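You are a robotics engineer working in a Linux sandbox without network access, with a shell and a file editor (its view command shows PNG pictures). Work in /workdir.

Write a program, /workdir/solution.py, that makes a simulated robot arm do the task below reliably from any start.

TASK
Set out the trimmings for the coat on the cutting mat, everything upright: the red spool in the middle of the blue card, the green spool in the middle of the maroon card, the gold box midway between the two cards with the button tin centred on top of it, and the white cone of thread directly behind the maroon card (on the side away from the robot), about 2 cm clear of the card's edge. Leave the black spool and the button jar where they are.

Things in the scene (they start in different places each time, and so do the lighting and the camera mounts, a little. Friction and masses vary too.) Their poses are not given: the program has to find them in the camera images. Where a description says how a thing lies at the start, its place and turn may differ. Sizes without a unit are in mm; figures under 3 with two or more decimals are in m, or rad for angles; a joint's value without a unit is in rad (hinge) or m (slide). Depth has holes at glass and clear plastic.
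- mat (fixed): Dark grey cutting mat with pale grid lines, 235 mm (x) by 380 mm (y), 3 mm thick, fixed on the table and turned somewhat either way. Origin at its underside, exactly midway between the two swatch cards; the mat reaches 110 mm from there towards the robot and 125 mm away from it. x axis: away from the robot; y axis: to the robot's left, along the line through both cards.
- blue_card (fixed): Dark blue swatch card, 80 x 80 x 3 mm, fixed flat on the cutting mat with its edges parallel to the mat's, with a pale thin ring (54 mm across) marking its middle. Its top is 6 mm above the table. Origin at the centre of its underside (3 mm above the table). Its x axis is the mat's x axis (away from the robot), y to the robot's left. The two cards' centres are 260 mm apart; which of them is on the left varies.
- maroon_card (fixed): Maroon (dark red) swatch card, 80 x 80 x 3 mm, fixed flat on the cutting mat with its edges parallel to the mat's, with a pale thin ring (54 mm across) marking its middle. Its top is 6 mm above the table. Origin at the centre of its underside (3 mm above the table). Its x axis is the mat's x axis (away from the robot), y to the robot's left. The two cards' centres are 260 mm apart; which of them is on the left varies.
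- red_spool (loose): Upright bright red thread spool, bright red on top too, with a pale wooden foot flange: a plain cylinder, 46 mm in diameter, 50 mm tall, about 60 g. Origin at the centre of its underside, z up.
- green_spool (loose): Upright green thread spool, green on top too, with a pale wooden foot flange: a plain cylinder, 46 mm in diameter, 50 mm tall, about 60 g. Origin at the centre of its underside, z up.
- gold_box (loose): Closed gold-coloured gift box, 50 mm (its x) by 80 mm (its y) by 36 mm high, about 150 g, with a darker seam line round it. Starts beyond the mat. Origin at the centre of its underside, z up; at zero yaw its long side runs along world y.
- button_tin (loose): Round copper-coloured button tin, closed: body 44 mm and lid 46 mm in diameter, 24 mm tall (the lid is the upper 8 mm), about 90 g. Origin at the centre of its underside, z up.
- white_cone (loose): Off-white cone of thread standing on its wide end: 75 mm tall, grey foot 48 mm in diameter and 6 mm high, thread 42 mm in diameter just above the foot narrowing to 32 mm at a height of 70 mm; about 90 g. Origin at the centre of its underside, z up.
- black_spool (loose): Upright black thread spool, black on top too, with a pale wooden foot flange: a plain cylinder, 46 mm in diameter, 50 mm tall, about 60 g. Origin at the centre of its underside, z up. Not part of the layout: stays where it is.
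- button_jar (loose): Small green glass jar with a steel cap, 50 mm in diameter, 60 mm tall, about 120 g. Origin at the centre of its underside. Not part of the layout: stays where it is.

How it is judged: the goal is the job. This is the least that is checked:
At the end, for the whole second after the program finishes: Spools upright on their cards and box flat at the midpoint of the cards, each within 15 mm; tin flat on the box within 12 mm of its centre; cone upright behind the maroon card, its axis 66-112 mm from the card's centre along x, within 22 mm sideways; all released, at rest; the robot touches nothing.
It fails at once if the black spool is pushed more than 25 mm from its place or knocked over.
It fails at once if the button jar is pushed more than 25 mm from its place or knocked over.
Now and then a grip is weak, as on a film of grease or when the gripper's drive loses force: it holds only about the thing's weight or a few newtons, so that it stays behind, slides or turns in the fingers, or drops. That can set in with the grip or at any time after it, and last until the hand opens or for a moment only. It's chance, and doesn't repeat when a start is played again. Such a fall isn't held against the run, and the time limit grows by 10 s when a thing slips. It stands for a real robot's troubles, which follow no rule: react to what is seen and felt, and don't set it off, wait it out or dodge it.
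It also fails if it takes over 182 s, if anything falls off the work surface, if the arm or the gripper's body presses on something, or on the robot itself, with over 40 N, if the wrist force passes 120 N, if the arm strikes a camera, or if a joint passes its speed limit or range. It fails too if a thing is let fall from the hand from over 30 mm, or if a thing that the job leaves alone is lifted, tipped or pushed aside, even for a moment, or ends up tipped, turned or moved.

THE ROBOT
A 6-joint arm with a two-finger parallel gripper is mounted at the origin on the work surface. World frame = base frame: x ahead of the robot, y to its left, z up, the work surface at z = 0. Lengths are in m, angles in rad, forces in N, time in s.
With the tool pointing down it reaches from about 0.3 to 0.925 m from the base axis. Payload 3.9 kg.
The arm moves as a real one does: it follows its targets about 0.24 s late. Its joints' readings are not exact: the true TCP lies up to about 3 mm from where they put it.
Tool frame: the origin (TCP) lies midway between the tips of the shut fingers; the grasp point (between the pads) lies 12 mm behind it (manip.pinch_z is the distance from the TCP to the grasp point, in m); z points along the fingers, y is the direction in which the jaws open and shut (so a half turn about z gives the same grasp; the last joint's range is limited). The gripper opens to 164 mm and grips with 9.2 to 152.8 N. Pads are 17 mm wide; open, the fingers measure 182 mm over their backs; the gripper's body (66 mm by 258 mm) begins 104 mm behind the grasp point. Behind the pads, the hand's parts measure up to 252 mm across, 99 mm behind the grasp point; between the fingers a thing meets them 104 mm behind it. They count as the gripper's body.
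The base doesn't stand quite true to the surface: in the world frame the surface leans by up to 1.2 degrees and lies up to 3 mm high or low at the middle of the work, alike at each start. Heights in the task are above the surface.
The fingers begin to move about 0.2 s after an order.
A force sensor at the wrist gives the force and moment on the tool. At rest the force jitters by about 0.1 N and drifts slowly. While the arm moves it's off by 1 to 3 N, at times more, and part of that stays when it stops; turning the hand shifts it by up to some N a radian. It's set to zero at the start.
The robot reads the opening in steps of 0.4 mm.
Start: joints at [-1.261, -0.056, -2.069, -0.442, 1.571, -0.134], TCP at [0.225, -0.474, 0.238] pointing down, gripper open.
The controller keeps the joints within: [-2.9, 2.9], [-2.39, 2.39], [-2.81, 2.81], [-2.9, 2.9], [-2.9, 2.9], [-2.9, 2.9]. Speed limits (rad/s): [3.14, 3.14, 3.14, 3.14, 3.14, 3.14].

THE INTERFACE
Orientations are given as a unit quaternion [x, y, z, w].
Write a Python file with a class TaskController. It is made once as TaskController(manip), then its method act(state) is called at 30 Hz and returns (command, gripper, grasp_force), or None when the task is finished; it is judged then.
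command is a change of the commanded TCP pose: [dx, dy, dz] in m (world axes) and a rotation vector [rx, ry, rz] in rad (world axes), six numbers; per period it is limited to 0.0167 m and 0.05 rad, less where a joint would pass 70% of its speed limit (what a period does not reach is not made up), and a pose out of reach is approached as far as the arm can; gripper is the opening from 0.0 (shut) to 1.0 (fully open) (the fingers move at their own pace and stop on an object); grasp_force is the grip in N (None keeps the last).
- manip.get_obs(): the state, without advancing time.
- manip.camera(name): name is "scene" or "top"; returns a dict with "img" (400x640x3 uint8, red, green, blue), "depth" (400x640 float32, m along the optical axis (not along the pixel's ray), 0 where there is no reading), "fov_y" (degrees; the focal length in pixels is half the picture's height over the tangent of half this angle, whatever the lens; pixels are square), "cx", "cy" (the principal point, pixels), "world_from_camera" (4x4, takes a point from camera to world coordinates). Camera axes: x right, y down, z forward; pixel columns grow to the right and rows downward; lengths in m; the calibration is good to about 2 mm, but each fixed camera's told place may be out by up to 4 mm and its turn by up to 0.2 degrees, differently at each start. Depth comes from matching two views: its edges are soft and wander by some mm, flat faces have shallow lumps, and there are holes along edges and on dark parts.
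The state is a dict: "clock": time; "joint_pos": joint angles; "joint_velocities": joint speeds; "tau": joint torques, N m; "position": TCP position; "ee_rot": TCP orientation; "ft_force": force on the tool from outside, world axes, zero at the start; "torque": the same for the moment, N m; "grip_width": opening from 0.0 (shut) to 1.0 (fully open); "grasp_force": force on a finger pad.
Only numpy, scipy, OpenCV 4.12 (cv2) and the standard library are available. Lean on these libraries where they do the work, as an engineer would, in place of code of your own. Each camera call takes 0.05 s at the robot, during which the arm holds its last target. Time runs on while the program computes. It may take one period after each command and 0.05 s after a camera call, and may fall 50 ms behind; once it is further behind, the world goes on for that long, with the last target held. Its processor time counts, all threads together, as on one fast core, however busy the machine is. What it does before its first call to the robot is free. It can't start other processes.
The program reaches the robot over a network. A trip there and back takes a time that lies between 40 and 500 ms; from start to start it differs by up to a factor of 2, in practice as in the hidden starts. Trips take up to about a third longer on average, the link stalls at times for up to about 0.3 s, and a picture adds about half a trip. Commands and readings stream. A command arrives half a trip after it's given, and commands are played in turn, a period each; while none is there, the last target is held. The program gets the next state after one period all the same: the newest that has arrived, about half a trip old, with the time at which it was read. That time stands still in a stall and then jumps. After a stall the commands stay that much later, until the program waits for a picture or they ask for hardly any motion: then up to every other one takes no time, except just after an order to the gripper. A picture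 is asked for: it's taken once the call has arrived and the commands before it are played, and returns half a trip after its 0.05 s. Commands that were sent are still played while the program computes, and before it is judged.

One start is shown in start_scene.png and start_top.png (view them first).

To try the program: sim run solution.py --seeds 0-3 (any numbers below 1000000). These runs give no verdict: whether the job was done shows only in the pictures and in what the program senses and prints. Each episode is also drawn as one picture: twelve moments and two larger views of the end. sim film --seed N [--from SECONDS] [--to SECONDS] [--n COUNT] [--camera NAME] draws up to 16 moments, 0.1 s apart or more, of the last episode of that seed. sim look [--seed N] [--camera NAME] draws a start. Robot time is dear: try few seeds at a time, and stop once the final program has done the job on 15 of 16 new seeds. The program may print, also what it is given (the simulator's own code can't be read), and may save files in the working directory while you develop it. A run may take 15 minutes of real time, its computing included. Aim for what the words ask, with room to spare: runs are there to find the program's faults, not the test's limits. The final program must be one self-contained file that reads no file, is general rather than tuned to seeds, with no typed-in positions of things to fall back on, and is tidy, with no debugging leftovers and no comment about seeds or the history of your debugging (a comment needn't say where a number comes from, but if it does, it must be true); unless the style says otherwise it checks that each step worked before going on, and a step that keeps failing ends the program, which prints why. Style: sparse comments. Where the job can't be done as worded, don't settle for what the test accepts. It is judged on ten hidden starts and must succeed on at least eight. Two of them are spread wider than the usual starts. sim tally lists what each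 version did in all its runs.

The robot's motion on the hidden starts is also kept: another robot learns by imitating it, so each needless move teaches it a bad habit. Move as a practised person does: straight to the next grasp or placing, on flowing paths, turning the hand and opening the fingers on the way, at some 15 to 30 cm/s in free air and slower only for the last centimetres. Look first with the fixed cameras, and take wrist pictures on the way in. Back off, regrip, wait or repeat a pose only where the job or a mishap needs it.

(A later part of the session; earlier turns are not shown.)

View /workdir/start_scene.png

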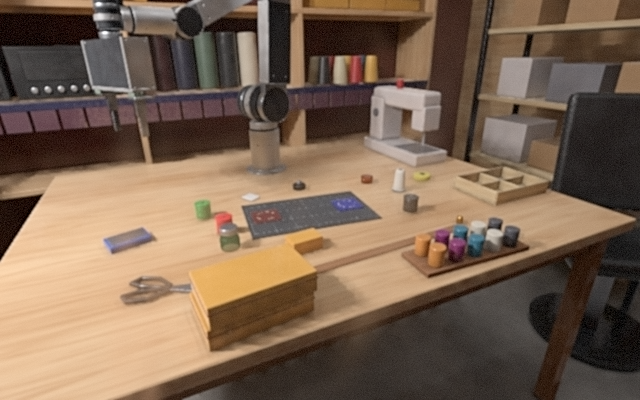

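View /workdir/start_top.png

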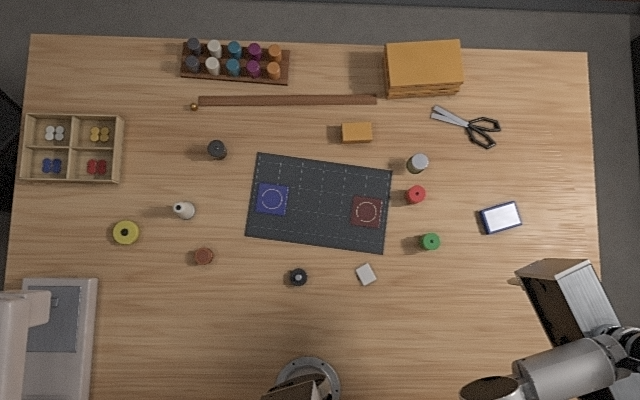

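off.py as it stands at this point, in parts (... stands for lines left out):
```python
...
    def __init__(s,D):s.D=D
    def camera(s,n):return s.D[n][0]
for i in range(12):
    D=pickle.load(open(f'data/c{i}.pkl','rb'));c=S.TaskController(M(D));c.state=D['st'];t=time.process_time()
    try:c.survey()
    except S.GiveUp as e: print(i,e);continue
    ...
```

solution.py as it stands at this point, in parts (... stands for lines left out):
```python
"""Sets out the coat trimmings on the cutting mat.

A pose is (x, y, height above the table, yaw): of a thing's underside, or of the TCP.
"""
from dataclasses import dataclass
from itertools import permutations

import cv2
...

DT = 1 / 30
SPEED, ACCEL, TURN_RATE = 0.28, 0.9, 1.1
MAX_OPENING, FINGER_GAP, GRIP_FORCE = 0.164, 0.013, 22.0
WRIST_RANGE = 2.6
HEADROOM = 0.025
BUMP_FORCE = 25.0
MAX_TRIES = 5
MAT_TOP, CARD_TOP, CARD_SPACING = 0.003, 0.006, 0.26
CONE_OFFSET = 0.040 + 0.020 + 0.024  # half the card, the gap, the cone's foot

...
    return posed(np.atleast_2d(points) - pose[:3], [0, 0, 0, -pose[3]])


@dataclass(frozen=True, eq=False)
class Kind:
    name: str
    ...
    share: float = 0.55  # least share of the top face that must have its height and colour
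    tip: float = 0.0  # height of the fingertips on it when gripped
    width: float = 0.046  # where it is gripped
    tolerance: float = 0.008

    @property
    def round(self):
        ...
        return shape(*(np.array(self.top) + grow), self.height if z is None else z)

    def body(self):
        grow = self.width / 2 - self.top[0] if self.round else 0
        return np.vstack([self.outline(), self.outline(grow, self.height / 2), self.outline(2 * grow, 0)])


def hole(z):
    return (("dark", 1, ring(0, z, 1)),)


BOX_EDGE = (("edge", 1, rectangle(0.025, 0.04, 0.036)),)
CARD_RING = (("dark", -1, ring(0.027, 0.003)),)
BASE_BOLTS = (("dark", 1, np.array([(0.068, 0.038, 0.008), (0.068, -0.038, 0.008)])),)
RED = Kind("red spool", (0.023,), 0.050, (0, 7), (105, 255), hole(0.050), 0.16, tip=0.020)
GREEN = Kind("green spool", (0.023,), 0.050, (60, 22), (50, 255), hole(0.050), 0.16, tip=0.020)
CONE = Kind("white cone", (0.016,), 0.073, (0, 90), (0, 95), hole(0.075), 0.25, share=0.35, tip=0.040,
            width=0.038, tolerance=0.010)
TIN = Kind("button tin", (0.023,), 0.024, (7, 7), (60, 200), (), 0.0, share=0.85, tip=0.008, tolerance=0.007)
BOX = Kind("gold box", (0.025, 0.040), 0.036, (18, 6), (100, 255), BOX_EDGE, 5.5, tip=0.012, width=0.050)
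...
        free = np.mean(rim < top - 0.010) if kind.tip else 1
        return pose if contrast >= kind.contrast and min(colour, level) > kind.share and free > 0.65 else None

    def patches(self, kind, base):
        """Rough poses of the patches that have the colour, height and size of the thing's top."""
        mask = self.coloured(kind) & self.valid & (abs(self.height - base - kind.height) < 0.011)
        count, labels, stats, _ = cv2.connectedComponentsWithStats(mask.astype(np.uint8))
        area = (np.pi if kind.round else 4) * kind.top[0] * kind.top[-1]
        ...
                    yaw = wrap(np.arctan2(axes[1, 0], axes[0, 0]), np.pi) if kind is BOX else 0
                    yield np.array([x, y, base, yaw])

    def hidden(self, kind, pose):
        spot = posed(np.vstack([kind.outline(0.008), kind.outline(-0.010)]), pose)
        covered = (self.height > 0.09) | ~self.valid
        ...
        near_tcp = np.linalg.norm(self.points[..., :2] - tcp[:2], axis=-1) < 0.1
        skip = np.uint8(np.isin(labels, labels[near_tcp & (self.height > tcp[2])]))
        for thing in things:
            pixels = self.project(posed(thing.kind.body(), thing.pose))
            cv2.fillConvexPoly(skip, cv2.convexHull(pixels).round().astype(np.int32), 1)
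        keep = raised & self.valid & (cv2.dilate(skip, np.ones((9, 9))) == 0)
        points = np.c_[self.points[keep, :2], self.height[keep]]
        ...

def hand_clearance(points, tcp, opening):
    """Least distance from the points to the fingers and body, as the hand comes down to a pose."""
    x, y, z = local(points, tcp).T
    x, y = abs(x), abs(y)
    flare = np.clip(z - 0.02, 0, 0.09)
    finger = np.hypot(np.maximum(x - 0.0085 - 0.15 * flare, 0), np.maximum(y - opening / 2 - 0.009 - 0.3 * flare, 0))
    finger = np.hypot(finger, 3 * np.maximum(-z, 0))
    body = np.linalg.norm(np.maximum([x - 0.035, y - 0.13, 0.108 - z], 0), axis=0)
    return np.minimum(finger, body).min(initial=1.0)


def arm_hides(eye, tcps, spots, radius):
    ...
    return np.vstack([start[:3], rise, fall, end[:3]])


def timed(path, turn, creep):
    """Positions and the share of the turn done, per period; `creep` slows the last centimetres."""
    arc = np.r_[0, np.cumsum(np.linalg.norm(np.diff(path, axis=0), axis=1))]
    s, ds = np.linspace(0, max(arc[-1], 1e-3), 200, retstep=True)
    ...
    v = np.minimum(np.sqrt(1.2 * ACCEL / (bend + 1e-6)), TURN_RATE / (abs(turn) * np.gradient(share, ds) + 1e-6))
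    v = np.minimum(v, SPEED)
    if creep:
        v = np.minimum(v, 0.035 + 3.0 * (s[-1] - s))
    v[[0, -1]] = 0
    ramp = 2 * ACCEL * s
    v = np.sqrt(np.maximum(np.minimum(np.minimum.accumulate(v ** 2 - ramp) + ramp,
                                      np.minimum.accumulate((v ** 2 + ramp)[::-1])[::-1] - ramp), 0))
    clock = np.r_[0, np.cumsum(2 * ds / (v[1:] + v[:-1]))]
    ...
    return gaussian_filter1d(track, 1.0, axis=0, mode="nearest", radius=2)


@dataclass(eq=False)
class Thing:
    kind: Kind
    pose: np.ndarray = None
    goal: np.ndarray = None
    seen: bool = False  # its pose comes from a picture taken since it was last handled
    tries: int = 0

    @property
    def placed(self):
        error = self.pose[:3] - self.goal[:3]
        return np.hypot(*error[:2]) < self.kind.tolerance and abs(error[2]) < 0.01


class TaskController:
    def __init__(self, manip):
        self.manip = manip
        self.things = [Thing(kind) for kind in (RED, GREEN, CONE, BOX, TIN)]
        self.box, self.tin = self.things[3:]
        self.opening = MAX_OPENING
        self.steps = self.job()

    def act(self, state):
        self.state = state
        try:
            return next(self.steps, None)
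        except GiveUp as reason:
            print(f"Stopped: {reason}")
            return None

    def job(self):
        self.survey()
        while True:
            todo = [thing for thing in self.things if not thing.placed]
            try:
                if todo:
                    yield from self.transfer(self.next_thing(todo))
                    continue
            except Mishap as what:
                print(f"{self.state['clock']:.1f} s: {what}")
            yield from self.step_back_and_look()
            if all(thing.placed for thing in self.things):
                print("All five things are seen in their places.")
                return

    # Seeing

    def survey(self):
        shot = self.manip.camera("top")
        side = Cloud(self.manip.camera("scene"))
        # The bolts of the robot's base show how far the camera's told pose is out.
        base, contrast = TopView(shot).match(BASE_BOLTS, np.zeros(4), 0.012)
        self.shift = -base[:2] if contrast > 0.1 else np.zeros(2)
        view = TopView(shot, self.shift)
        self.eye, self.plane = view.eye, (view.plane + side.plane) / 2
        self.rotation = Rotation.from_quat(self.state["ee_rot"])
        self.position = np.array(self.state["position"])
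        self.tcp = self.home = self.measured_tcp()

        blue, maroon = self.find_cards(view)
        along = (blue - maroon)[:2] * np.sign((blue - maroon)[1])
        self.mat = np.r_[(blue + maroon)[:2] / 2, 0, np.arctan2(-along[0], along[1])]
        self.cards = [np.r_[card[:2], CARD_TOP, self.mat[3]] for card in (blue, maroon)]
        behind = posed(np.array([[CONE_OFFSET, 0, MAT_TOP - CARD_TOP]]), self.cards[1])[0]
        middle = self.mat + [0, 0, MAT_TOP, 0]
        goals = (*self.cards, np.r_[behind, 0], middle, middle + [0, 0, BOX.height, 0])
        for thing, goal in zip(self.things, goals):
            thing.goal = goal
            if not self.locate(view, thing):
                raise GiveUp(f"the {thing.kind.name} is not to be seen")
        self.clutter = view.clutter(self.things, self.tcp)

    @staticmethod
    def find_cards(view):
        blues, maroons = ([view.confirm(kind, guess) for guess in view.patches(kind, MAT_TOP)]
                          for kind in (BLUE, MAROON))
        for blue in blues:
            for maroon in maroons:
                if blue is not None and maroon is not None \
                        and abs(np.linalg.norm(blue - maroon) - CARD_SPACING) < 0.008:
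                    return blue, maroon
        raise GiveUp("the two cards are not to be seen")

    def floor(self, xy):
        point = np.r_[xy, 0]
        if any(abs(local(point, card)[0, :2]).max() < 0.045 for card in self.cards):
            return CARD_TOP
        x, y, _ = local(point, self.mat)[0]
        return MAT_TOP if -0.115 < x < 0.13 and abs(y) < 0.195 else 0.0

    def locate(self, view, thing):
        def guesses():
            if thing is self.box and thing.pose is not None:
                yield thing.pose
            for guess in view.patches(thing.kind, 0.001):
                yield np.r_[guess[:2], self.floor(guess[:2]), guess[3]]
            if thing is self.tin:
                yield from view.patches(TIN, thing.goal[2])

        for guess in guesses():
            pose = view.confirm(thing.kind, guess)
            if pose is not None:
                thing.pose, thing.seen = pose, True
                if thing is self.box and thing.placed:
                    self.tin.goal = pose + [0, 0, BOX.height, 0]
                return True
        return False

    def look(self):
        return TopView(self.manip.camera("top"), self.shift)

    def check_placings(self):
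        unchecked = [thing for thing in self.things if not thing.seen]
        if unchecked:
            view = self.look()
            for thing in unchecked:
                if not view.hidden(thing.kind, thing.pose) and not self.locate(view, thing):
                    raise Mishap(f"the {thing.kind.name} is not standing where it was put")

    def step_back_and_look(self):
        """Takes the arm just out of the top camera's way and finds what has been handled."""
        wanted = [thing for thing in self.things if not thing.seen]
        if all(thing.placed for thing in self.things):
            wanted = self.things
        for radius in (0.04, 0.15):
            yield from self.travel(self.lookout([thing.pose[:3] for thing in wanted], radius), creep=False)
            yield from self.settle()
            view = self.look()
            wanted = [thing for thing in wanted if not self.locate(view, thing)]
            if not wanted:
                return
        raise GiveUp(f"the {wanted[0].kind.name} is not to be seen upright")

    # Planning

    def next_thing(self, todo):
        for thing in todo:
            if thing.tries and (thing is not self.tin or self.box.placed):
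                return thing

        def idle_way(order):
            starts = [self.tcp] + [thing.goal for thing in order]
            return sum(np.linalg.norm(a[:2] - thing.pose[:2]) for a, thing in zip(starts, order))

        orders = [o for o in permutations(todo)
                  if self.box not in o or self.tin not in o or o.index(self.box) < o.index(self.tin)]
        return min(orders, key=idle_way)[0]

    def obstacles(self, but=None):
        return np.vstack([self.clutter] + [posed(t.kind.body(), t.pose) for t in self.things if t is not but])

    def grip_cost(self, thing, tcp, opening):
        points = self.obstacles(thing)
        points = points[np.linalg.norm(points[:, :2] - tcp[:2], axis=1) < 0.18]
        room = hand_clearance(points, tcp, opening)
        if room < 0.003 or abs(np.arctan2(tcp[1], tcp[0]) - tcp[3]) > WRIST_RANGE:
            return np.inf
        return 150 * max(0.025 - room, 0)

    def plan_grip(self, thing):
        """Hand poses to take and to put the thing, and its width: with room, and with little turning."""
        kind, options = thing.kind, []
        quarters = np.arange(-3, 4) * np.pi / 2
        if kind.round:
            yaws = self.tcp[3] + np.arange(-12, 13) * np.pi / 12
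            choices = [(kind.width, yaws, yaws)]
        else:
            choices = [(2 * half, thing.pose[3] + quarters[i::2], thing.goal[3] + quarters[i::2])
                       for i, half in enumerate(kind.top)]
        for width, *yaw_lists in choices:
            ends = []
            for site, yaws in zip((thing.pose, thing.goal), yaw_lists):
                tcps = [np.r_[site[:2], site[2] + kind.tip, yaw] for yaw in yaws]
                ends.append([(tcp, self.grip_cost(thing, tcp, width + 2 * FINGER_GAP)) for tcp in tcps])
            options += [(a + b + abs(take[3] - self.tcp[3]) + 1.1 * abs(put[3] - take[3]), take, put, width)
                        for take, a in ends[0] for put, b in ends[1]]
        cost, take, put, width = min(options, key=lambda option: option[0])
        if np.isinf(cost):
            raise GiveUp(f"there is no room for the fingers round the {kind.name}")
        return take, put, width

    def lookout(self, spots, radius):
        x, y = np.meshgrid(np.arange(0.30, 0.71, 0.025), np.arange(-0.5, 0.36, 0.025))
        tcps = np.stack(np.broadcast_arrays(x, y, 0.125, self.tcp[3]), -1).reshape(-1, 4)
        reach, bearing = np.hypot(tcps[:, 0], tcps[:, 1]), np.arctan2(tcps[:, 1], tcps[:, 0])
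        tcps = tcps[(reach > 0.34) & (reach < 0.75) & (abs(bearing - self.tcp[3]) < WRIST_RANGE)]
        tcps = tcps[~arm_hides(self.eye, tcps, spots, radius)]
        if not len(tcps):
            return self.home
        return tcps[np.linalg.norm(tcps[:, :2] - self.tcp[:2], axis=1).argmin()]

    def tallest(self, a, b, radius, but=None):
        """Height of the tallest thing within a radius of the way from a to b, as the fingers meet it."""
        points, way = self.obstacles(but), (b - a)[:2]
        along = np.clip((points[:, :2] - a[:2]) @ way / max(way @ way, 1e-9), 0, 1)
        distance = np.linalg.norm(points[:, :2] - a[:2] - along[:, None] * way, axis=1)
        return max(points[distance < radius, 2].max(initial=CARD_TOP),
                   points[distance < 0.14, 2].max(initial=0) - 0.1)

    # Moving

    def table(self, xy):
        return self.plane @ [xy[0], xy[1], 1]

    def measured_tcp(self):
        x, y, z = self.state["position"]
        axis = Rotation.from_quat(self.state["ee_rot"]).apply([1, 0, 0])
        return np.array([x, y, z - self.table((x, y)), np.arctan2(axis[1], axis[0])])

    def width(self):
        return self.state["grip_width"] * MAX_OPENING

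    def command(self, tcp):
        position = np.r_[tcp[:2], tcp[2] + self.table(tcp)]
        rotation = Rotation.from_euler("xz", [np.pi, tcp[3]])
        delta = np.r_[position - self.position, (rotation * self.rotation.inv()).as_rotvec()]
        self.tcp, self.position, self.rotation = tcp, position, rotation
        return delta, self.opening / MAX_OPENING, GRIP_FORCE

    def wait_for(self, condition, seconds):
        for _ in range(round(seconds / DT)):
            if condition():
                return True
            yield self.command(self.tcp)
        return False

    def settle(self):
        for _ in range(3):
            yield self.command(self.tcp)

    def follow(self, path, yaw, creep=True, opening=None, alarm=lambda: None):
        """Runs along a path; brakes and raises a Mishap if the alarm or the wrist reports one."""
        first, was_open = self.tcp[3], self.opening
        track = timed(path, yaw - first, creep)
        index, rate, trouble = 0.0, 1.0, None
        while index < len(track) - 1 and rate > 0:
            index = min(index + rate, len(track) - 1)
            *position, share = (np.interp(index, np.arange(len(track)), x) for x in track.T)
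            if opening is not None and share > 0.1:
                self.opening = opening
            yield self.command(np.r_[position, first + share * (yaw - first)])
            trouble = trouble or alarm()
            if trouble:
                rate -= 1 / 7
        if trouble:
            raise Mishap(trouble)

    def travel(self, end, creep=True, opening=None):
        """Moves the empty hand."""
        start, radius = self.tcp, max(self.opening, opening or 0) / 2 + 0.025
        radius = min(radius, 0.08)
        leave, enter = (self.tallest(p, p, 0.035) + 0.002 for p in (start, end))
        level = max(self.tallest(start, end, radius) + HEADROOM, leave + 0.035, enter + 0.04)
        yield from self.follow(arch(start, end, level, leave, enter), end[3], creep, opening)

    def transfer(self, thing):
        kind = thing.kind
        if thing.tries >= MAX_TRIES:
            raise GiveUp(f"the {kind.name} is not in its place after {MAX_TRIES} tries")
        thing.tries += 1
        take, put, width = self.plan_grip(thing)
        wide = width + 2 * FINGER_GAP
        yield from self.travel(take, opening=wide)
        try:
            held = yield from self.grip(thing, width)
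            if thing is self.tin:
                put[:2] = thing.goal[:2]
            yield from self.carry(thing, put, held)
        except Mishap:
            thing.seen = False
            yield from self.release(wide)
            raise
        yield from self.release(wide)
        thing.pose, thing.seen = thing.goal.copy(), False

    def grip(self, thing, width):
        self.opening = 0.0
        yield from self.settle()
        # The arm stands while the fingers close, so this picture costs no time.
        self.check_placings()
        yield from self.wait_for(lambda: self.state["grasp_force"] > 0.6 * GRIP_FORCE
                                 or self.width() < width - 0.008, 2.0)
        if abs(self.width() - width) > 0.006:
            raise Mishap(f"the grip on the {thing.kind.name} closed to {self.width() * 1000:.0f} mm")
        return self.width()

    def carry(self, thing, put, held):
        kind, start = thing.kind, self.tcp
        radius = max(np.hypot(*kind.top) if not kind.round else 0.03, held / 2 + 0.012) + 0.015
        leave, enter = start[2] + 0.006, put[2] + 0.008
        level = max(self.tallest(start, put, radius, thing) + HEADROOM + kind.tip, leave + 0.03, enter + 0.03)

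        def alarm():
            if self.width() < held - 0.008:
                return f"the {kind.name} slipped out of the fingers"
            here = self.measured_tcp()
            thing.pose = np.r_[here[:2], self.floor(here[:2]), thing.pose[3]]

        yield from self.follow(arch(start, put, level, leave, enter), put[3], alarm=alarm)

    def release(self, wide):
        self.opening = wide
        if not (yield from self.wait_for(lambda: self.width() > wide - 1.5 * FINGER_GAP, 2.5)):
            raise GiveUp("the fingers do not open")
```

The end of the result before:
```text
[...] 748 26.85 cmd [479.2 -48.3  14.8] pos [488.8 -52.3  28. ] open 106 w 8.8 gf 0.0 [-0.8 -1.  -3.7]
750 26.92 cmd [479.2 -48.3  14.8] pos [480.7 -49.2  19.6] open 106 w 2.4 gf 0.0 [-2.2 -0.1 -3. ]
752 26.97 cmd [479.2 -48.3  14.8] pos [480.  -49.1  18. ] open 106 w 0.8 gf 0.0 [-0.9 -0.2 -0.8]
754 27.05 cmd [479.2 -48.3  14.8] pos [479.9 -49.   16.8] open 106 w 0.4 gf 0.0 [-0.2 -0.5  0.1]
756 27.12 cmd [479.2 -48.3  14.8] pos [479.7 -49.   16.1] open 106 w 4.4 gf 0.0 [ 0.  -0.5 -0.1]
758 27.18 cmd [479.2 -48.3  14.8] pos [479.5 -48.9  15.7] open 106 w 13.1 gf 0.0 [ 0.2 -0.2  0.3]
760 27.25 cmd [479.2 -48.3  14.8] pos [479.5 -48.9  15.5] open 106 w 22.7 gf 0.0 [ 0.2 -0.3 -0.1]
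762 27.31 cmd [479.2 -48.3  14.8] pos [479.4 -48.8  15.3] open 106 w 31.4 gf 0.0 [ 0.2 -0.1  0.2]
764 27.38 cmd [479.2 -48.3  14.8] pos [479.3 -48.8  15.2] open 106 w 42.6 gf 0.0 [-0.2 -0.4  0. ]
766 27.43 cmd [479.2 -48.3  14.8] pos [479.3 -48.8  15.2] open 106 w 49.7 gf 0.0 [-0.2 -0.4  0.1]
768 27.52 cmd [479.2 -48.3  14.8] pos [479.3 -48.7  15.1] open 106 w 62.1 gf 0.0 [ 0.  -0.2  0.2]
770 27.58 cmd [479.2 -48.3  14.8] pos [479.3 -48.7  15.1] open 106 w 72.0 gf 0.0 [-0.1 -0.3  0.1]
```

```bash
cd /workdir; cat > t7.py <<'E'
import pickle,numpy as np,cv2,solution as S
rows=[]
for n,k in((7,S.CONE),(8,S.RED),(10,S.GREEN)):
    L,sh=pickle.load(open(f'logs/l{n}.pkl','rb'));t=[]
    for _,_,c in sh[-2:]:
        v=S.TopView(c)
        m=v.coloured(k)&(v.height>.02)&(v.height<.06)&(v.points[...,0]<.75)&(v.points[...,0]>.35)&(abs(v.points[...,1]-.1)<.25)
        if k is S.CONE:m&=v.hsv[...,2]>110
        _,lab,st,ce=cv2.connectedComponentsWithStats(m.astype('u1'));i=1+st[1:,4].argmax();u,w=ce[i].astype(int)
        sl=np.s_[w-28:w+28,u-28:u+28]
        hm=cv2.applyColorMap(np.clip(v.height[sl]/.06*255,0,255).astype('u1'),cv2.COLORMAP_TURBO)
        t+=[cv2.resize(x,None,fx=7,fy=7,interpolation=0) for x in(c['img'][sl][...,::-1],hm)]
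    rows.append(np.hstack(t))
cv2.imwrite('pics/t.png',np.vstack(rows))
E
python3 t7.py
```

View /workdir/pics/t.png

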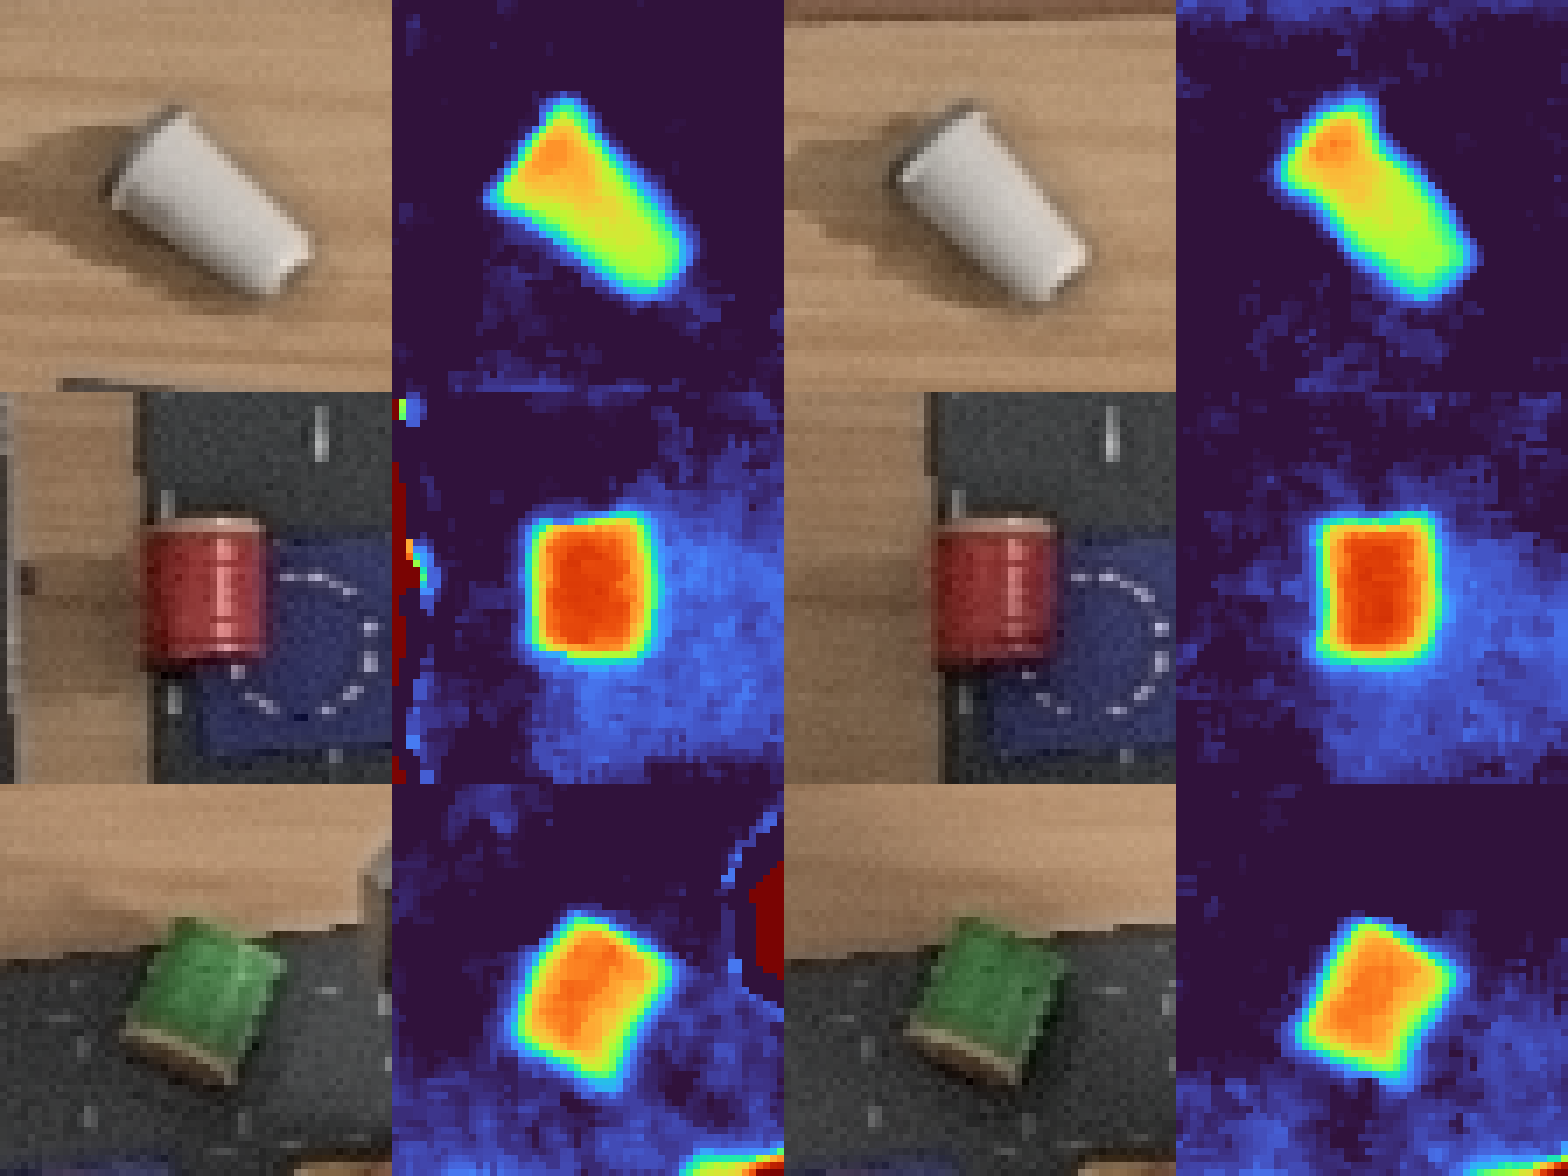

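```bash
cd /workdir; cp solution.py v1.py; python3 - <<'E'
s=open('solution.py').read()
def rep(a,b):
    global s
    assert s.count(a)==1,(a,s.count(a))
    s=s.replace(a,b)
rep('''A pose is (x, y, height above the table, yaw): of a thing's underside, or of the TCP.
''','''A thing's pose is (x, y, height of its underside above the table, yaw); when it lies on its side,
the yaw points from its foot to its top. The TCP's pose has a fifth number, a lean about the jaw axis.
''')
rep('''MAX_OPENING, FINGER_GAP, GRIP_FORCE = 0.164, 0.013, 22.0
WRIST_RANGE = 2.6
HEADROOM = 0.025
BUMP_FORCE = 25.0
MAX_TRIES = 5
''','''MAX_OPENING, FINGER_GAP, SQUEEZE = 0.164, 0.013, 0.007
GRIP_FORCE, WEAK_FORCE, TOUCH_FORCE, BUMP_FORCE = 22.0, 17.0, 12.0, 20.0
WRIST_RANGE = 2.6
HEADROOM = 0.028
LEAN = np.pi / 4
MAX_TRIES, MAX_GRIPS = 7, 4
''')
rep("width=0.038, tolerance","width=0.035, tolerance")
rep('''        grow = self.width / 2 - self.top[0] if self.round else 0
        return np.vstack([self.outline(), self.outline(grow, self.height / 2), self.outline(2 * grow, 0)])
''','''        return np.vstack([self.outline(self.taper * (self.height - z), z) for z in np.linspace(0, self.height, 3)])

    def radius(self, z):
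        return self.top[0] + self.taper * (self.height - z)
''')
rep('''    tolerance: float = 0.008
''','''    taper: float = 0.0
    tolerance: float = 0.008
''')
rep("width=0.035, tolerance","width=0.035, taper=0.11, tolerance")
rep('''BOX_EDGE = ''','''LYING_BODY = rectangle(0.038, 0.024, 0.046)
BOX_EDGE = ''')
rep('''    def patches(self, kind, base):''','''    def blobs(self, mask, area):
        """The connected parts of a mask that have about the given area, the best first."""
        _, labels, stats, _ = cv2.connectedComponentsWithStats(np.uint8(mask & self.valid))
        share = stats[:, cv2.CC_STAT_AREA] * (self.eye[2] / self.focal) ** 2 / area
        for label in np.argsort(abs(np.log(share))):
            if label and 0.4 < share[label] < 2.2:
                yield labels == label

    def patches(self, kind, base):''')
a=s.index("        mask = self.coloured(kind) & self.valid & (abs");b=s.index("    def hidden")
s=s[:a]+'''        mask = self.coloured(kind) & (abs(self.height - base - kind.height) < 0.011)
        for blob in self.blobs(mask, (np.pi if kind.round else 4) * kind.top[0] * kind.top[-1]):
            centre, spread, direction = shape_of(self.points[blob, :2])
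            if spread[1] < max(kind.top) and centre[0] > 0.1 and np.linalg.norm(centre) < 0.925:
                yield np.r_[centre, base, wrap(direction + np.pi / 2, np.pi) if kind is BOX else 0]

    def lying(self, kind, floor):
        """Poses at which a spool or the cone may be lying on its side."""
        coloured, radius = self.coloured(kind), kind.radius(kind.height / 2)
        mask = cv2.morphologyEx(np.uint8(coloured & (abs(self.height - 0.042) < 0.016)), cv2.MORPH_OPEN, np.ones((3, 3)))
        for blob in self.blobs(mask > 0, 1.7 * radius * kind.height):
            base, crest = floor(self.points[blob, :2].mean(0)), np.percentile(self.height[blob], 90)
            near = (cv2.dilate(np.uint8(blob), np.ones((7, 7))) > 0) & self.valid
            ridge = near & (self.height > crest - 0.012 - kind.taper * kind.height)
            centre, spread, direction = shape_of(self.points[ridge, :2])
            if spread[1] < 1.12 * spread[0] or self.height[ridge].max() > base + 0.058:
                continue
            along = (self.points[ridge, :2] - centre) @ [np.cos(direction), np.sin(direction)]
            wooden = ~coloured & (abs(self.hsv[..., 0] - 13.0) < 14) & (self.hsv[..., 1] > 45)
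            footward = along @ (self.height if kind.taper else wooden)[ridge]
            sides = [(z - kind.height / 2, side * kind.radius(z), kind.radius(z))
                     for z in np.linspace(0.15, 0.9, 10) * kind.height for side in (-1, 1)]
            guess = np.r_[centre, base, direction + np.pi * (footward > 0)]
            pose, _ = self.match((("edge", 1, np.array(sides)),), guess, 0.003, 0.2)
            axis = np.array([np.cos(pose[3]), np.sin(pose[3])])
            pose[:2] += axis * ((centre - pose[:2]) @ axis)
            yield pose

'''+s[b:]
rep('''@dataclass(frozen=True, eq=False)''','''def shape_of(xy):
    """Centre, least and greatest spread, and the direction of the greatest."""
    variance, axes = np.linalg.eigh(np.cov(xy.T))
    return xy.mean(0), np.sqrt(variance), np.arctan2(axes[1, 1], axes[0, 1])


@dataclass(frozen=True, eq=False)''')
rep('''    x, y, z = local(points, tcp).T
''','''    x, y, z = Rotation.from_euler("y", -tcp[4]).apply(local(points, tcp)).T
''')
rep('''    return np.minimum(finger, body).min(initial=1.0)
''','''    return np.minimum(finger, body).min(initial=1.0)
''')
rep('''        v = np.minimum(v, 0.035 + 3.0 * (s[-1] - s))
''','''        v = np.minimum(v, 0.035 + 3.0 * (s[-1] - s))
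    if ease:
        v = np.minimum(v, 0.03 + 4.0 * s)
''')
rep('''def timed(path, turn, creep):
    """Positions and the share of the turn done, per period; `creep` slows the last centimetres."""''','''def timed(path, turn, ease, creep):
    """Position and share of the turn done, per period; `ease` and `creep` slow the first and last centimetres."""''')
a=s.index("@dataclass(eq=False)\nclass Thing")
s=s[:a]+'''@dataclass(eq=False)
class Thing:
    kind: Kind
    pose: np.ndarray = None
    goal: np.ndarray = None
    lying: bool = False
    seen: bool = False  # the pose comes from a picture taken since it was last handled
    tries: int = 0

    @property
    def placed(self):
        error = self.pose[:3] - self.goal[:3]
        return not self.lying and np.hypot(*error[:2]) < self.kind.tolerance and abs(error[2]) < 0.01

    def body(self):
        return posed(LYING_BODY if self.lying else self.kind.body(), self.pose)


@dataclass
class Move:
    """One pick and place: the two hand poses, the width gripped and how the thing should end up."""
    thing: Thing
    take: np.ndarray
    put: np.ndarray
    width: float
    result: np.ndarray
    lying: bool = False


class TaskController:
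    def __init__(self, manip):
        self.manip = manip
        self.things = [Thing(kind) for kind in (RED, GREEN, CONE, BOX, TIN)]
        self.box, self.tin = self.things[3:]
        self.opening = MAX_OPENING
        self.steps = self.job()

    def act(self, state):
        self.state = state
        try:
            return next(self.steps, None)
        except GiveUp as reason:
            print(f"Stopped: {reason}.")
            return None

    def note(self, what):
        print(f"{self.state['clock']:.1f} s: {what}")

    def job(self):
        self.survey()
        while True:
            todo = [thing for thing in self.things if not thing.placed]
            try:
                if todo and all(thing.seen for thing in todo):
                    yield from self.perform(self.next_move(todo))
                    continue
            except Mishap as what:
                self.note(what)
            yield from self.step_back_and_look()
            if all(thing.placed for thing in self.things):
                self.note("all five things are seen in their places")
                return

    # Seeing

    def survey(self):
        self.rotation = Rotation.from_quat(self.state["ee_rot"])
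        self.position = np.array(self.state["position"])
        side = Cloud(self.manip.camera("scene"))
        for _ in range(3):
            shot = self.manip.camera("top")
            # The bolts of the robot's base show how far the camera's told pose is out.
            base, contrast = TopView(shot).match(BASE_BOLTS, np.zeros(4), 0.012)
            self.shift = -base[:2] if contrast > 0.25 else np.zeros(2)
            view = TopView(shot, self.shift)
            if not self.lay_out(view):
                missing = ["two cards"]
                continue
            missing = [thing.kind.name for thing in self.things if not self.find_upright(view, thing)]
            if not missing:
                break
        else:
            raise GiveUp(f"cannot see the {' or the '.join(missing)}")
        self.eye, self.plane = view.eye, (view.plane + side.plane) / 2
        across = self.rotation.apply([1, 0, 0])
        self.tcp = self.home = np.r_[self.measured(), np.arctan2(across[1], across[0]), 0]
        self.clutter = view.clutter(self.things, self.tcp)

    def lay_out(self, view):
        """Finds the cards, and from them the place of each thing."""
        blues, maroons = ([pose for guess in view.patches(kind, MAT_TOP)
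                           if (pose := view.confirm(kind, guess)) is not None] for kind in (BLUE, MAROON))
        for blue, maroon in product(blues, maroons):
            along = (blue - maroon)[:2] * np.sign(blue[1] - maroon[1])
            if abs(np.linalg.norm(along) - CARD_SPACING) < 0.008:
                self.mat = np.r_[(blue + maroon)[:2] / 2, 0, np.arctan2(-along[0], along[1])]
                self.cards = [np.r_[card[:2], CARD_TOP, self.mat[3]] for card in (blue, maroon)]
                behind = posed(np.array([[CONE_OFFSET, 0, MAT_TOP - CARD_TOP]]), self.cards[1])[0]
                middle = self.mat + [0, 0, MAT_TOP, 0]
                goals = (*self.cards, np.r_[behind, 0], middle, middle + [0, 0, BOX.height, 0])
                for thing, goal in zip(self.things, goals):
                    thing.goal = goal
                return True
        return False

    def floor(self, xy):
        point = np.r_[xy[:2], 0]
        if any(abs(local(point, card)[0, :2]).max() < 0.045 for card in self.cards):
            return CARD_TOP
        x, y, _ = local(point, self.mat)[0]
        return MAT_TOP if -0.115 < x < 0.13 and abs(y) < 0.195 else 0.0

    def find_upright(self, view, thing):
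        guesses = [np.r_[guess[:2], self.floor(guess), guess[3]] for guess in view.patches(thing.kind, 0.001)]
        if thing is self.box and thing.pose is not None:
            guesses.insert(0, thing.pose)  # the tin may cover its middle
        elif thing.tries:
            guesses += view.patches(thing.kind, self.tin.goal[2])
        for guess in guesses:
            pose = view.confirm(thing.kind, guess)
            if pose is not None:
                thing.pose, thing.lying, thing.seen = pose, False, True
                if thing is self.box and thing.placed:
                    self.tin.goal = pose + [0, 0, BOX.height, 0]
                return True
        return False

    def find_lying(self, thing, view):
        """Looks until a fallen thing is seen at the same place twice, as it may still be rolling."""
        last = None
        for _ in range(12 if thing.kind in (RED, GREEN, CONE) else 0):
            pose = next((pose for pose in view.lying(thing.kind, self.floor)
                         if np.linalg.norm(self.clutter[:, :2] - pose[:2], axis=1).min(initial=1) > 0.012), None)
            if pose is None:
                break
            thing.pose, thing.lying = pose, True
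            if last is not None and np.linalg.norm((pose - last)[:2]) < 0.003 and abs(wrap(pose[3] - last[3])) < 0.3:
                thing.seen = True
                return True
            last, view = pose, self.look()
        return False

    def look(self):
        return TopView(self.manip.camera("top"), self.shift)

    def check_placings(self):
        unchecked = [thing for thing in self.things if not thing.seen]
        if unchecked:
            view = self.look()
            for thing in unchecked:
                if not view.hidden(thing.kind, thing.pose) and not (self.find_upright(view, thing) and thing.placed):
                    raise Mishap(f"the {thing.kind.name} is not standing where it was put")

    def step_back_and_look(self):
        """Takes the arm just out of the top camera's way and finds the things again."""
        finished = all(thing.placed for thing in self.things)
        wanted = [thing for thing in self.things if finished or not thing.seen]
        for radius in (0.04, 0.12, None):
            spot = self.lookout([thing.pose[:3] for thing in wanted], radius) if radius else self.home
            yield from self.travel(spot, creep=False, guarded=False)
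            yield from self.hold(5)
            view = self.look()
            wanted = [thing for thing in self.things
                      if (thing in wanted or not view.hidden(thing.kind, thing.pose))
                      and not self.find_upright(view, thing) and not self.find_lying(thing, view)]
            if not wanted:
                return
        raise GiveUp(f"cannot see the {wanted[0].kind.name} in a pose in which it can be taken")

    # Planning

    def next_move(self, todo):
        def idle_way(order):
            starts = [self.tcp] + [thing.goal for thing in order]
            return sum(np.linalg.norm(a[:2] - thing.pose[:2]) for a, thing in zip(starts, order))

        orders = [o for o in permutations(todo)
                  if self.box not in o or self.tin not in o or o.index(self.box) < o.index(self.tin)]
        # What has fallen or is astray goes first, as it may be in the way.
        for thing in sorted(min(orders, key=idle_way), key=lambda thing: (not thing.lying, not thing.tries)):
            if thing is not self.tin or self.box.placed:
                move = self.plan_righting(thing) if thing.lying else self.plan_transfer(thing)
                if move:
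                    return move
        raise GiveUp(f"there is no room for the hand at the {todo[0].kind.name}")

    def obstacles(self, but=None):
        return np.vstack([self.clutter] + [thing.body() for thing in self.things if thing is not but])

    @staticmethod
    def crowding(points, tcp, width):
        """A cost that grows as the open hand gets near the points; infinite if the pose won't do."""
        near = np.linalg.norm(points[:, :2] - tcp[:2], axis=1) < (0.45 if tcp[4] else 0.18)
        room = hand_clearance(points[near], tcp, width + 2 * FINGER_GAP)
        if room < (0.01 if tcp[4] else 0.003) or abs(np.arctan2(tcp[1], tcp[0]) - tcp[3]) > WRIST_RANGE:
            return np.inf
        return 150 * max(0.025 - room, 0)

    def plan_transfer(self, thing):
        """The way to take a thing to its place with room for the fingers and little turning."""
        kind, points, options = thing.kind, self.obstacles(thing), []
        if kind.round:
            yaws = self.tcp[3] + np.arange(-12, 13) * np.pi / 12
            choices = [(kind.width, yaws, yaws)]
        else:
            quarters = np.arange(-3, 4) * np.pi / 2
            choices = [(2 * half, thing.pose[3] + quarters[i::2], thing.goal[3] + quarters[i::2])
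                       for i, half in enumerate(kind.top)]
        for width, *yaw_lists in choices:
            ends = []
            for site, yaws in zip((thing.pose, thing.goal), yaw_lists):
                tcps = [np.r_[site[:2], site[2] + kind.tip, yaw, 0] for yaw in yaws]
                ends.append([(tcp, self.crowding(points, tcp, width)) for tcp in tcps])
            options += [(a + b + abs(take[3] - self.tcp[3]) + 1.1 * abs(put[3] - take[3]), take, put, width)
                        for (take, a), (put, b) in product(*ends)]
        cost, take, put, width = min(options, key=lambda option: option[0])
        return Move(thing, take, put, width, thing.goal.copy()) if np.isfinite(cost) else None

    def plan_righting(self, thing):
        """Stands a fallen thing up by leaning the hand from one side to the other.

        The arm leans freely only across its reach, so the thing may first have to be laid that way.
        """
        kind, points = thing.kind, self.obstacles(thing)
        radius = kind.radius(kind.height / 2)
        width = 2 * radius - 0.003 * bool(kind.taper)

        def hand(pose, height, lean, turned):
            pads = np.array([np.sin(lean), 0, np.cos(lean)]) * self.manip.pinch_z
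            tip = posed([0, 0, height] - pads[None], pose)[0]
            return np.r_[tip, wrap(pose[3] + np.pi * turned), -lean if turned else lean]

        def cheapest(moves):
            costs = [self.crowding(points, move.take, width) + self.crowding(points, move.put, width)
                     + abs(move.take[3] - self.tcp[3]) + abs(move.put[3] - move.take[3]) for move in moves]
            return moves[np.argmin(costs)] if np.isfinite(min(costs)) else None

        def stand_up(pose):
            across = abs(np.cos(pose[3] - np.arctan2(pose[1], pose[0]))) < 0.45
            if not across or not 0.38 < np.hypot(*pose[:2]) < 0.68 or abs(pose[1]) > 0.28:
                return None
            return cheapest([Move(thing, hand(pose, radius + 0.002, LEAN, turned),
                                  hand(pose, kind.height / 2 + 0.001, -LEAN - kind.taper, turned), width, pose.copy())
                             for turned in (0, 1)])

        move = stand_up(thing.pose)
        if move:
            return move
        sites = thing.pose[:2] + np.stack(np.meshgrid(*[np.arange(-10, 11) * 0.04] * 2), -1).reshape(-1, 2)
        for site in sorted(sites, key=lambda site: np.linalg.norm(site - thing.pose[:2])):
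            if not 0.41 < np.hypot(*site) < 0.65 or abs(site[1]) > 0.25 or site[0] < 0 \\
                    or len({self.floor(p) for p in ring(0.04, 0, 6)[:, :2] + site}) > 1 \\
                    or np.linalg.norm(points[:, :2] - site, axis=1).min() < 0.065:
                continue
            poses = [np.r_[site, self.floor(site), np.arctan2(site[1], site[0]) + side * np.pi / 2] for side in (-1, 1)]
            moves = [Move(thing, hand(thing.pose, radius + 0.002, 0, a), hand(pose, radius + 0.003, 0, a), width, pose, True)
                     for pose in poses if stand_up(pose) for a in (0, 1)]
            if moves and (move := cheapest(moves)):
                return move
        return None

    def lookout(self, spots, radius):
        x, y = np.meshgrid(np.arange(0.30, 0.71, 0.025), np.arange(-0.5, 0.36, 0.025))
        tcps = np.stack(np.broadcast_arrays(x, y, 0.125, self.tcp[3], 0), -1).reshape(-1, 5)
        reach, bearing = np.hypot(tcps[:, 0], tcps[:, 1]), np.arctan2(tcps[:, 1], tcps[:, 0])
        tcps = tcps[(reach > 0.34) & (reach < 0.75) & (abs(bearing - self.tcp[3]) < WRIST_RANGE)]
        if spots:
            tcps = tcps[~arm_hides(self.eye, tcps, spots, radius)]
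        if not len(tcps):
            return self.home
        return tcps[np.linalg.norm(tcps[:, :2] - self.tcp[:2], axis=1).argmin()]

    def tallest(self, a, b, radius, but=None):
        """The height that the fingertips must clear within a radius of the way from a to b."""
        points, way = self.obstacles(but), (b - a)[:2]
        along = np.clip((points[:, :2] - a[:2]) @ way / max(way @ way, 1e-9), 0, 1)
        distance = np.linalg.norm(points[:, :2] - a[:2] - along[:, None] * way, axis=1)
        return max(points[distance < radius, 2].max(initial=CARD_TOP),
                   points[distance < 0.14, 2].max(initial=0) - 0.1)

    # Moving

    def table(self, xy):
        return self.plane @ [xy[0], xy[1], 1]

    def measured(self):
        position = self.state["position"]
        return position - [0, 0, self.table(position)]

    def width(self):
        return self.state["grip_width"] * MAX_OPENING

    def command(self, tcp):
        position = tcp[:3] + [0, 0, self.table(tcp)]
        rotation = Rotation.from_euler("xyz", [np.pi, tcp[4], tcp[3]])
        delta = np.r_[position - self.position, (rotation * self.rotation.inv()).as_rotvec()]
        self.tcp, self.step, self.position, self.rotation = tcp, tcp - self.tcp, position, rotation
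        return delta, self.opening / MAX_OPENING, GRIP_FORCE

    def hold(self, periods, until=lambda: False):
        for _ in range(periods):
            if until():
                return True
            yield self.command(self.tcp)
        return False

    def follow(self, path, end, ease=False, creep=True, opening=None, alarm=lambda: None):
        """Runs along a path to a pose. Breaks off with the alarm's report if there is one."""
        first, change = self.tcp[3:], end[3:] - self.tcp[3:]
        for *position, share in timed(path, np.hypot(change[0], 1.6 * change[1]), ease, creep):
            if opening is not None and share > 0.1:
                self.opening = opening
            yield self.command(np.r_[position, first + share * change])
            if report := alarm():
                return report
        return None

    def shift_to(self, point):
        """A short, brisk, straight move."""
        for tcp in np.linspace(self.tcp, np.r_[point[:3], self.tcp[3:]],
                               3 + int(np.linalg.norm(point[:3] - self.tcp[:3]) / 0.005))[1:]:
            yield self.command(tcp)

    def flinch(self, level):
        """Brakes, and goes straight back up to the level if the hand is below it."""
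        start, glide = self.tcp, self.step * [1, 1, 0, 1, 1]
        rise = max(level - start[2], 0)
        periods = max(7, int(rise / 0.006))
        for t in np.linspace(0, 1, periods + 1)[1:]:
            done = min(t * periods / 7, 1)
            yield self.command(start + glide * 3.5 * done * (2 - done) + [0, 0, rise * t * (2 - t), 0, 0])

    def travel(self, end, creep=True, opening=None, guarded=True):
        """Moves the empty hand."""
        start, radius = self.tcp, min(max(self.opening, opening or 0) / 2 + 0.025, 0.08)
        leave, enter = (self.tallest(p, p, 0.035) + 0.002 for p in (start, end))
        level = max(self.tallest(start, end, radius) + HEADROOM, leave + 0.035, enter + 0.04,
                    0.1 if start[4] or end[4] else 0)

        def bumped():
            return guarded and np.linalg.norm(self.state["ft_force"]) > BUMP_FORCE

        if (yield from self.follow(arch(start, end, level, leave, enter), end, False, creep, opening, bumped)):
            yield from self.flinch(level)
            raise Mishap("the hand ran into something")

    def perform(self, move):
        thing, wide = move.thing, move.width + 2 * FINGER_GAP
        if thing.tries >= MAX_TRIES:
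            raise GiveUp(f"the {thing.kind.name} is not in its place after {MAX_TRIES} tries")
        thing.tries += 1
        try:
            yield from self.travel(move.take, opening=wide)
            for _ in range(MAX_GRIPS):
                carried = (yield from self.grip(move)) and (yield from self.carry(move))
                yield from self.release(wide)
                if carried:
                    break
                self.note(f"the grip on the {thing.kind.name} is weak; gripping again")
            else:
                raise GiveUp(f"the grip on the {thing.kind.name} stays weak")
        except Mishap:
            self.opening = wide
            thing.seen = False
            if self.state["grasp_force"] > 1:
                yield from self.release(wide)
            raise
        if thing is self.box and self.tin.pose[2] > BOX.height:
            self.tin.seen = False
        thing.pose, thing.lying, thing.seen = move.result, move.lying, False

    def grip(self, move):
        """Closes on the thing, and tells whether the grip is firm."""
        # The fingers are sent only a little past the thing's width, so they don't snap shut if it slips.
        self.opening = move.width - SQUEEZE
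        yield from self.hold(3)
        self.check_placings()
        if move.thing is self.tin:
            move.put[:2] = move.result[:2] = self.tin.goal[:2]
        yield from self.hold(75, lambda: self.state["grasp_force"] > 1 or self.width() < self.opening + 0.001)
        firm = yield from self.hold(8, lambda: self.state["grasp_force"] > WEAK_FORCE)
        if abs(self.width() - move.width) > SQUEEZE - 0.002:
            raise Mishap(f"the fingers closed to {self.width() * 1000:.0f} mm at the {move.thing.kind.name}")
        return firm

    def carry(self, move):
        """Takes the thing to its place. Returns False, with the thing put back, if the grip fades at lift-off."""
        thing, start, put = move.thing, self.tcp, move.put
        hang = max(start[2] - thing.pose[2], put[2] - move.result[2])
        leave, enter = start[2] + 0.006, put[2] + 0.008
        radius = 0.06 if thing is self.box or thing.lying else 0.05
        level = max(self.tallest(start, put, radius, thing) + HEADROOM + hang, leave + 0.03, enter + 0.03)
        overlap = min(thing.kind.height - thing.kind.tip - 0.003, 0.018)

        def alarm():
            force = self.state["grasp_force"]
            if force < 1 and self.width() < self.opening + 0.0015:
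                return "lost"
            if force < WEAK_FORCE and np.linalg.norm((self.tcp - start)[:3]) < overlap and self.step[2] >= 0:
                return "weak"
            here = self.measured()
            if force > 1:
                thing.pose = np.r_[here[:2], self.floor(here), thing.pose[3]]
            arriving = self.step[2] <= 0 and self.tcp[2] < enter + 0.02 and np.linalg.norm((here - put[:3])[:2]) < 0.02
            return "touch" if arriving and self.state["ft_force"][2] > TOUCH_FORCE else None

        report = yield from self.follow(arch(start, put, level, leave, enter), put, ease=True, alarm=alarm)
        if report == "lost":
            self.opening = move.width + 2 * FINGER_GAP
            yield from self.flinch(max(level, 0.095))
            raise Mishap(f"the {thing.kind.name} slipped out of the fingers")
        if report == "weak":
            yield from self.shift_to(start)
        elif report == "touch":
            yield from self.shift_to(np.r_[put[:2], max(self.measured()[2], put[2])])
        return report != "weak"

    def release(self, wide):
        self.opening = wide
        if not (yield from self.hold(90, lambda: self.width() > wide - 1.5 * FINGER_GAP)):
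            raise GiveUp("the fingers do not open")
'''
rep("import permutations","import permutations, product")
rep("posed(thing.kind.body(), thing.pose))\n            cv2.fill","thing.body())\n            cv2.fill")
open('solution.py','w').write(s)
d=open('dev.py').read()
a=d.index("    def locate");b=d.index("    def act")
d=d[:a]+'''    def find_upright(s,v,t):
        r=super().find_upright(v,t)
        if t.tries: print(f"{s.state['clock']:.1f} see",t.kind.name,r,((t.pose-t.goal)[:3]*1000).round(1),round(np.degrees(S.wrap(t.pose[3]-t.goal[3],np.pi))) if t is s.box else '')
        return r
    def find_lying(s,t,v):
        r=super().find_lying(t,v);print('   lying',t.kind.name,r,t.pose[:3].round(3),np.degrees(t.pose[3]).round());return r
    def next_move(s,t):
        r=super().next_move(t);print(f"{s.state['clock']:.1f} go",r.thing.kind.name,r.take[:3].round(3),np.degrees([*r.take[3:],*r.put[3:]]).round(),r.put[:3].round(3));return r
'''+d[b:]
open('dev.py','w').write(d)
E
cat > off.py <<'E'
import pickle,time,glob,numpy as np,solution as S
np.set_printoptions(precision=3,suppress=True,linewidth=200)
class M:
    pinch_z=.0115
    def __init__(s,D):s.D=D
    def camera(s,n):return s.D[n]
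for n,ki in((7,2),(8,0),(10,1)):
    L,sh=pickle.load(open(f'logs/l{n}.pkl','rb'));m=M({'top':sh[0][2],'scene':sh[1][2]});c=S.TaskController(m);c.state=L[0][0];c.survey()
    t=c.things[ki]
    for x in sh[-2:]:
        v=S.TopView(x[2],c.shift);print(n,[(p[:3],np.degrees(S.wrap(p[3])).round()) for p in v.lying(t.kind,c.floor)])
    m.D['top']=sh[-1][2];print(c.find_lying(t,v));t0=time.process_time();mv=c.plan_righting(t);print(mv.take,mv.put,mv.lying,time.process_time()-t0)
    if mv.lying: t.pose=mv.result;mv=c.plan_righting(t);print(mv.take,mv.put,mv.lying)
for i in range(12):
    D=pickle.load(open(f'data/c{i}.pkl','rb'));c=S.TaskController(M({k:D[k][0] for k in('top','scene')}));c.state=D['st'];c.survey()
    v=S.TopView(D['top'][1],c.shift)
    print(i,c.shift,[[(p[:2],np.linalg.norm(c.clutter[:,:2]-p[:2],axis=1).min().round(3)) for p in v.lying(k,c.floor)] for k in(S.RED,S.GREEN,S.CONE)])
E
python3 off.py
```

```text
7 [(array([0.881, 0.282, 0.   ]), np.float64(-7.0)), (array([0.62 , 0.755, 0.   ]), np.float64(10.0)), (array([0.88 , 0.327, 0.   ]), np.float64(9.0)), (array([0.665, 0.171, 0.   ]), np.float64(-126.0)), (array([ 0.508, -0.349,  0.   ]), np.float64(-101.0))]
7 [(array([0.88 , 0.327, 0.   ]), np.float64(13.0)), (array([0.619, 0.756, 0.   ]), np.float64(10.0)), (array([0.618, 0.523, 0.   ]), np.float64(-8.0)), (array([0.68 , 0.159, 0.   ]), np.float64(-133.0)), (array([0.852, 0.228, 0.   ]), np.float64(3.0))]
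True
[ 0.68   0.159  0.011 -2.32   0.   ] [ 0.64   0.079  0.012 -1.449  0.   ] True 0.007316909999999899
[ 0.639  0.087  0.014 -1.449  0.785] [ 0.641  0.07   0.03  -1.449 -0.895] False
8 [(array([0.447, 0.249, 0.006]), np.float64(-177.0))]
8 [(array([0.447, 0.248, 0.006]), np.float64(-174.0))]
True
[0.447 0.248 0.02  0.101 0.   ] [ 0.447  0.128  0.017 -1.293  0.   ] True 0.008507290000000056
[ 0.449  0.12   0.02  -1.293 -0.785] [ 0.445  0.135  0.021 -1.293  0.785] False
10 [(array([0.601, 0.062, 0.003]), np.float64(-24.0))]
10 [(array([0.6  , 0.062, 0.003]), np.float64(-23.0))]
True
[ 0.6    0.062  0.017 -0.409  0.   ] [ 0.56   0.022  0.017 -1.531  0.   ] True 0.007024150000000118
[ 0.56   0.031  0.02  -1.531  0.785] [ 0.56   0.014  0.021 -1.531 -0.785] False
0 [-0.002 -0.002] [[], [(array([ 0.519, -0.293]), np.float64(0.09))], [(array([0.616, 0.529]), np.float64(0.003)), (array([0.626, 0.755]), np.float64(0.0)), (array([0.619, 0.639]), np.float64(0.001)), (array([0.624, 0.327]), np.float64(0.003)), (array([ 0.521, -0.293]), np.float64(0.092))]]
1 [-0.005 -0.001] [[], [(array([ 0.578, -0.247]), np.float64(0.216))], [(array([0.885, 0.331]), np.float64(0.001)), (array([0.622, 0.753]), np.float64(0.004)), (array([0.604, 0.641]), np.float64(0.002)), (array([0.596, 0.52 ]), np.float64(0.001))]]
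2 [ 0.003 -0.007] [[], [(array([ 0.414, -0.423]), np.float64(0.058))], [(array([0.877, 0.279]), np.float64(0.003)), (array([0.88 , 0.224]), np.float64(0.003)), (array([0.864, 0.336]), np.float64(0.004))]]
3 [0.003 0.001] [[(array([ 0.398, -0.231]), np.float64(0.246))], [(array([ 0.571, -0.335]), np.float64(0.165))], [(array([0.621, 0.754]), np.float64(0.002)), (array([0.885, 0.322]), np.float64(0.004))]]
4 [-0.001  0.001] [[(array([ 0.329, -0.353]), np.float64(0.152))], [(array([ 0.602, -0.35 ]), np.float64(0.124))], [(array([0.882, 0.333]), np.float64(0.002)), (array([0.877, 0.278]), np.float64(0.003)), (array([0.62 , 0.753]), np.float64(0.001)), (array([0.618, 0.52 ]), np.float64(0.001)), (array([0.868, 0.224]), np.float64(0.004)), (array([0.652, 0.635]), np.float64(0.001))]]
5 [0.002 0.003] [[(array([0.448, 0.288]), np.float64(0.182))], [], [(array([0.878, 0.326]), np.float64(0.002)), (array([0.881, 0.281]), np.float64(0.003)), (array([0.621, 0.757]), np.float64(0.004)), (array([0.615, 0.522]), np.float64(0.004)), (array([0.654, 0.637]), np.float64(0.003))]]
6 [ 0.002 -0.001] [[(array([ 0.35 , -0.356]), np.float64(0.141))], [], [(array([0.883, 0.323]), np.float64(0.001)), (array([0.878, 0.277]), np.float64(0.003)), (array([ 0.594, -0.317]), np.float64(0.002)), (array([0.633, 0.64 ]), np.float64(0.001)), (array([0.653, 0.759]), np.float64(0.002))]]
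7 [0.001 0.003] [[(array([0.387, 0.352]), np.float64(0.112))], [], [(array([0.614, 0.763]), np.float64(0.004)), (array([0.878, 0.283]), np.float64(0.002)), (array([0.619, 0.526]), np.float64(0.002)), (array([ 0.562, -0.344]), np.float64(0.121)), (array([0.859, 0.331]), np.float64(0.005))]]
8 [-0.     0.001] [[(array([0.591, 0.309]), np.float64(0.157))], [(array([0.3 , 0.33]), np.float64(0.158))], [(array([0.621, 0.759]), np.float64(0.004)), (array([0.621, 0.637]), np.float64(0.003)), (array([ 0.528, -0.398]), np.float64(0.003)), (array([0.652, 0.527]), np.float64(0.003)), (array([0.861, 0.336]), np.float64(0.004)), (array([0.859, 0.224]), np.float64(0.002)), (array([0.912, 0.322]), np.float64(0.001))]]
9 [-0.001 -0.001] [[(array([ 0.454, -0.325]), np.float64(0.133))], [(array([ 0.298, -0.309]), np.float64(0.211))], [(array([0.88 , 0.219]), np.float64(0.004)), (array([0.882, 0.277]), np.float64(0.002)), (array([0.623, 0.753]), np.float64(0.002)), (array([0.622, 0.519]), np.float64(0.003)), (array([0.861, 0.33 ]), np.float64(0.003)), (array([0.914, 0.323]), np.float64(0.002)), (array([0.586, 0.638]), np.float64(0.001))]]
10 [-0.005 -0.001] [[(array([ 0.472, -0.387]), np.float64(0.072))], [(array([0.576, 0.396]), np.float64(0.122))], [(array([0.874, 0.221]), np.float64(0.002)), (array([0.877, 0.277]), np.float64(0.001)), (array([0.624, 0.52 ]), np.float64(0.004))]]
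11 [0.006 0.002] [[(array([0.581, 0.365]), np.float64(0.154))], [(array([ 0.546, -0.431]), np.float64(0.074))], [(array([0.622, 0.524]), np.float64(0.002)), (array([0.558, 0.635]), np.float64(0.005)), (array([0.578, 0.756]), np.float64(0.001)), (array([0.662, 0.761]), np.float64(0.002))]]
```

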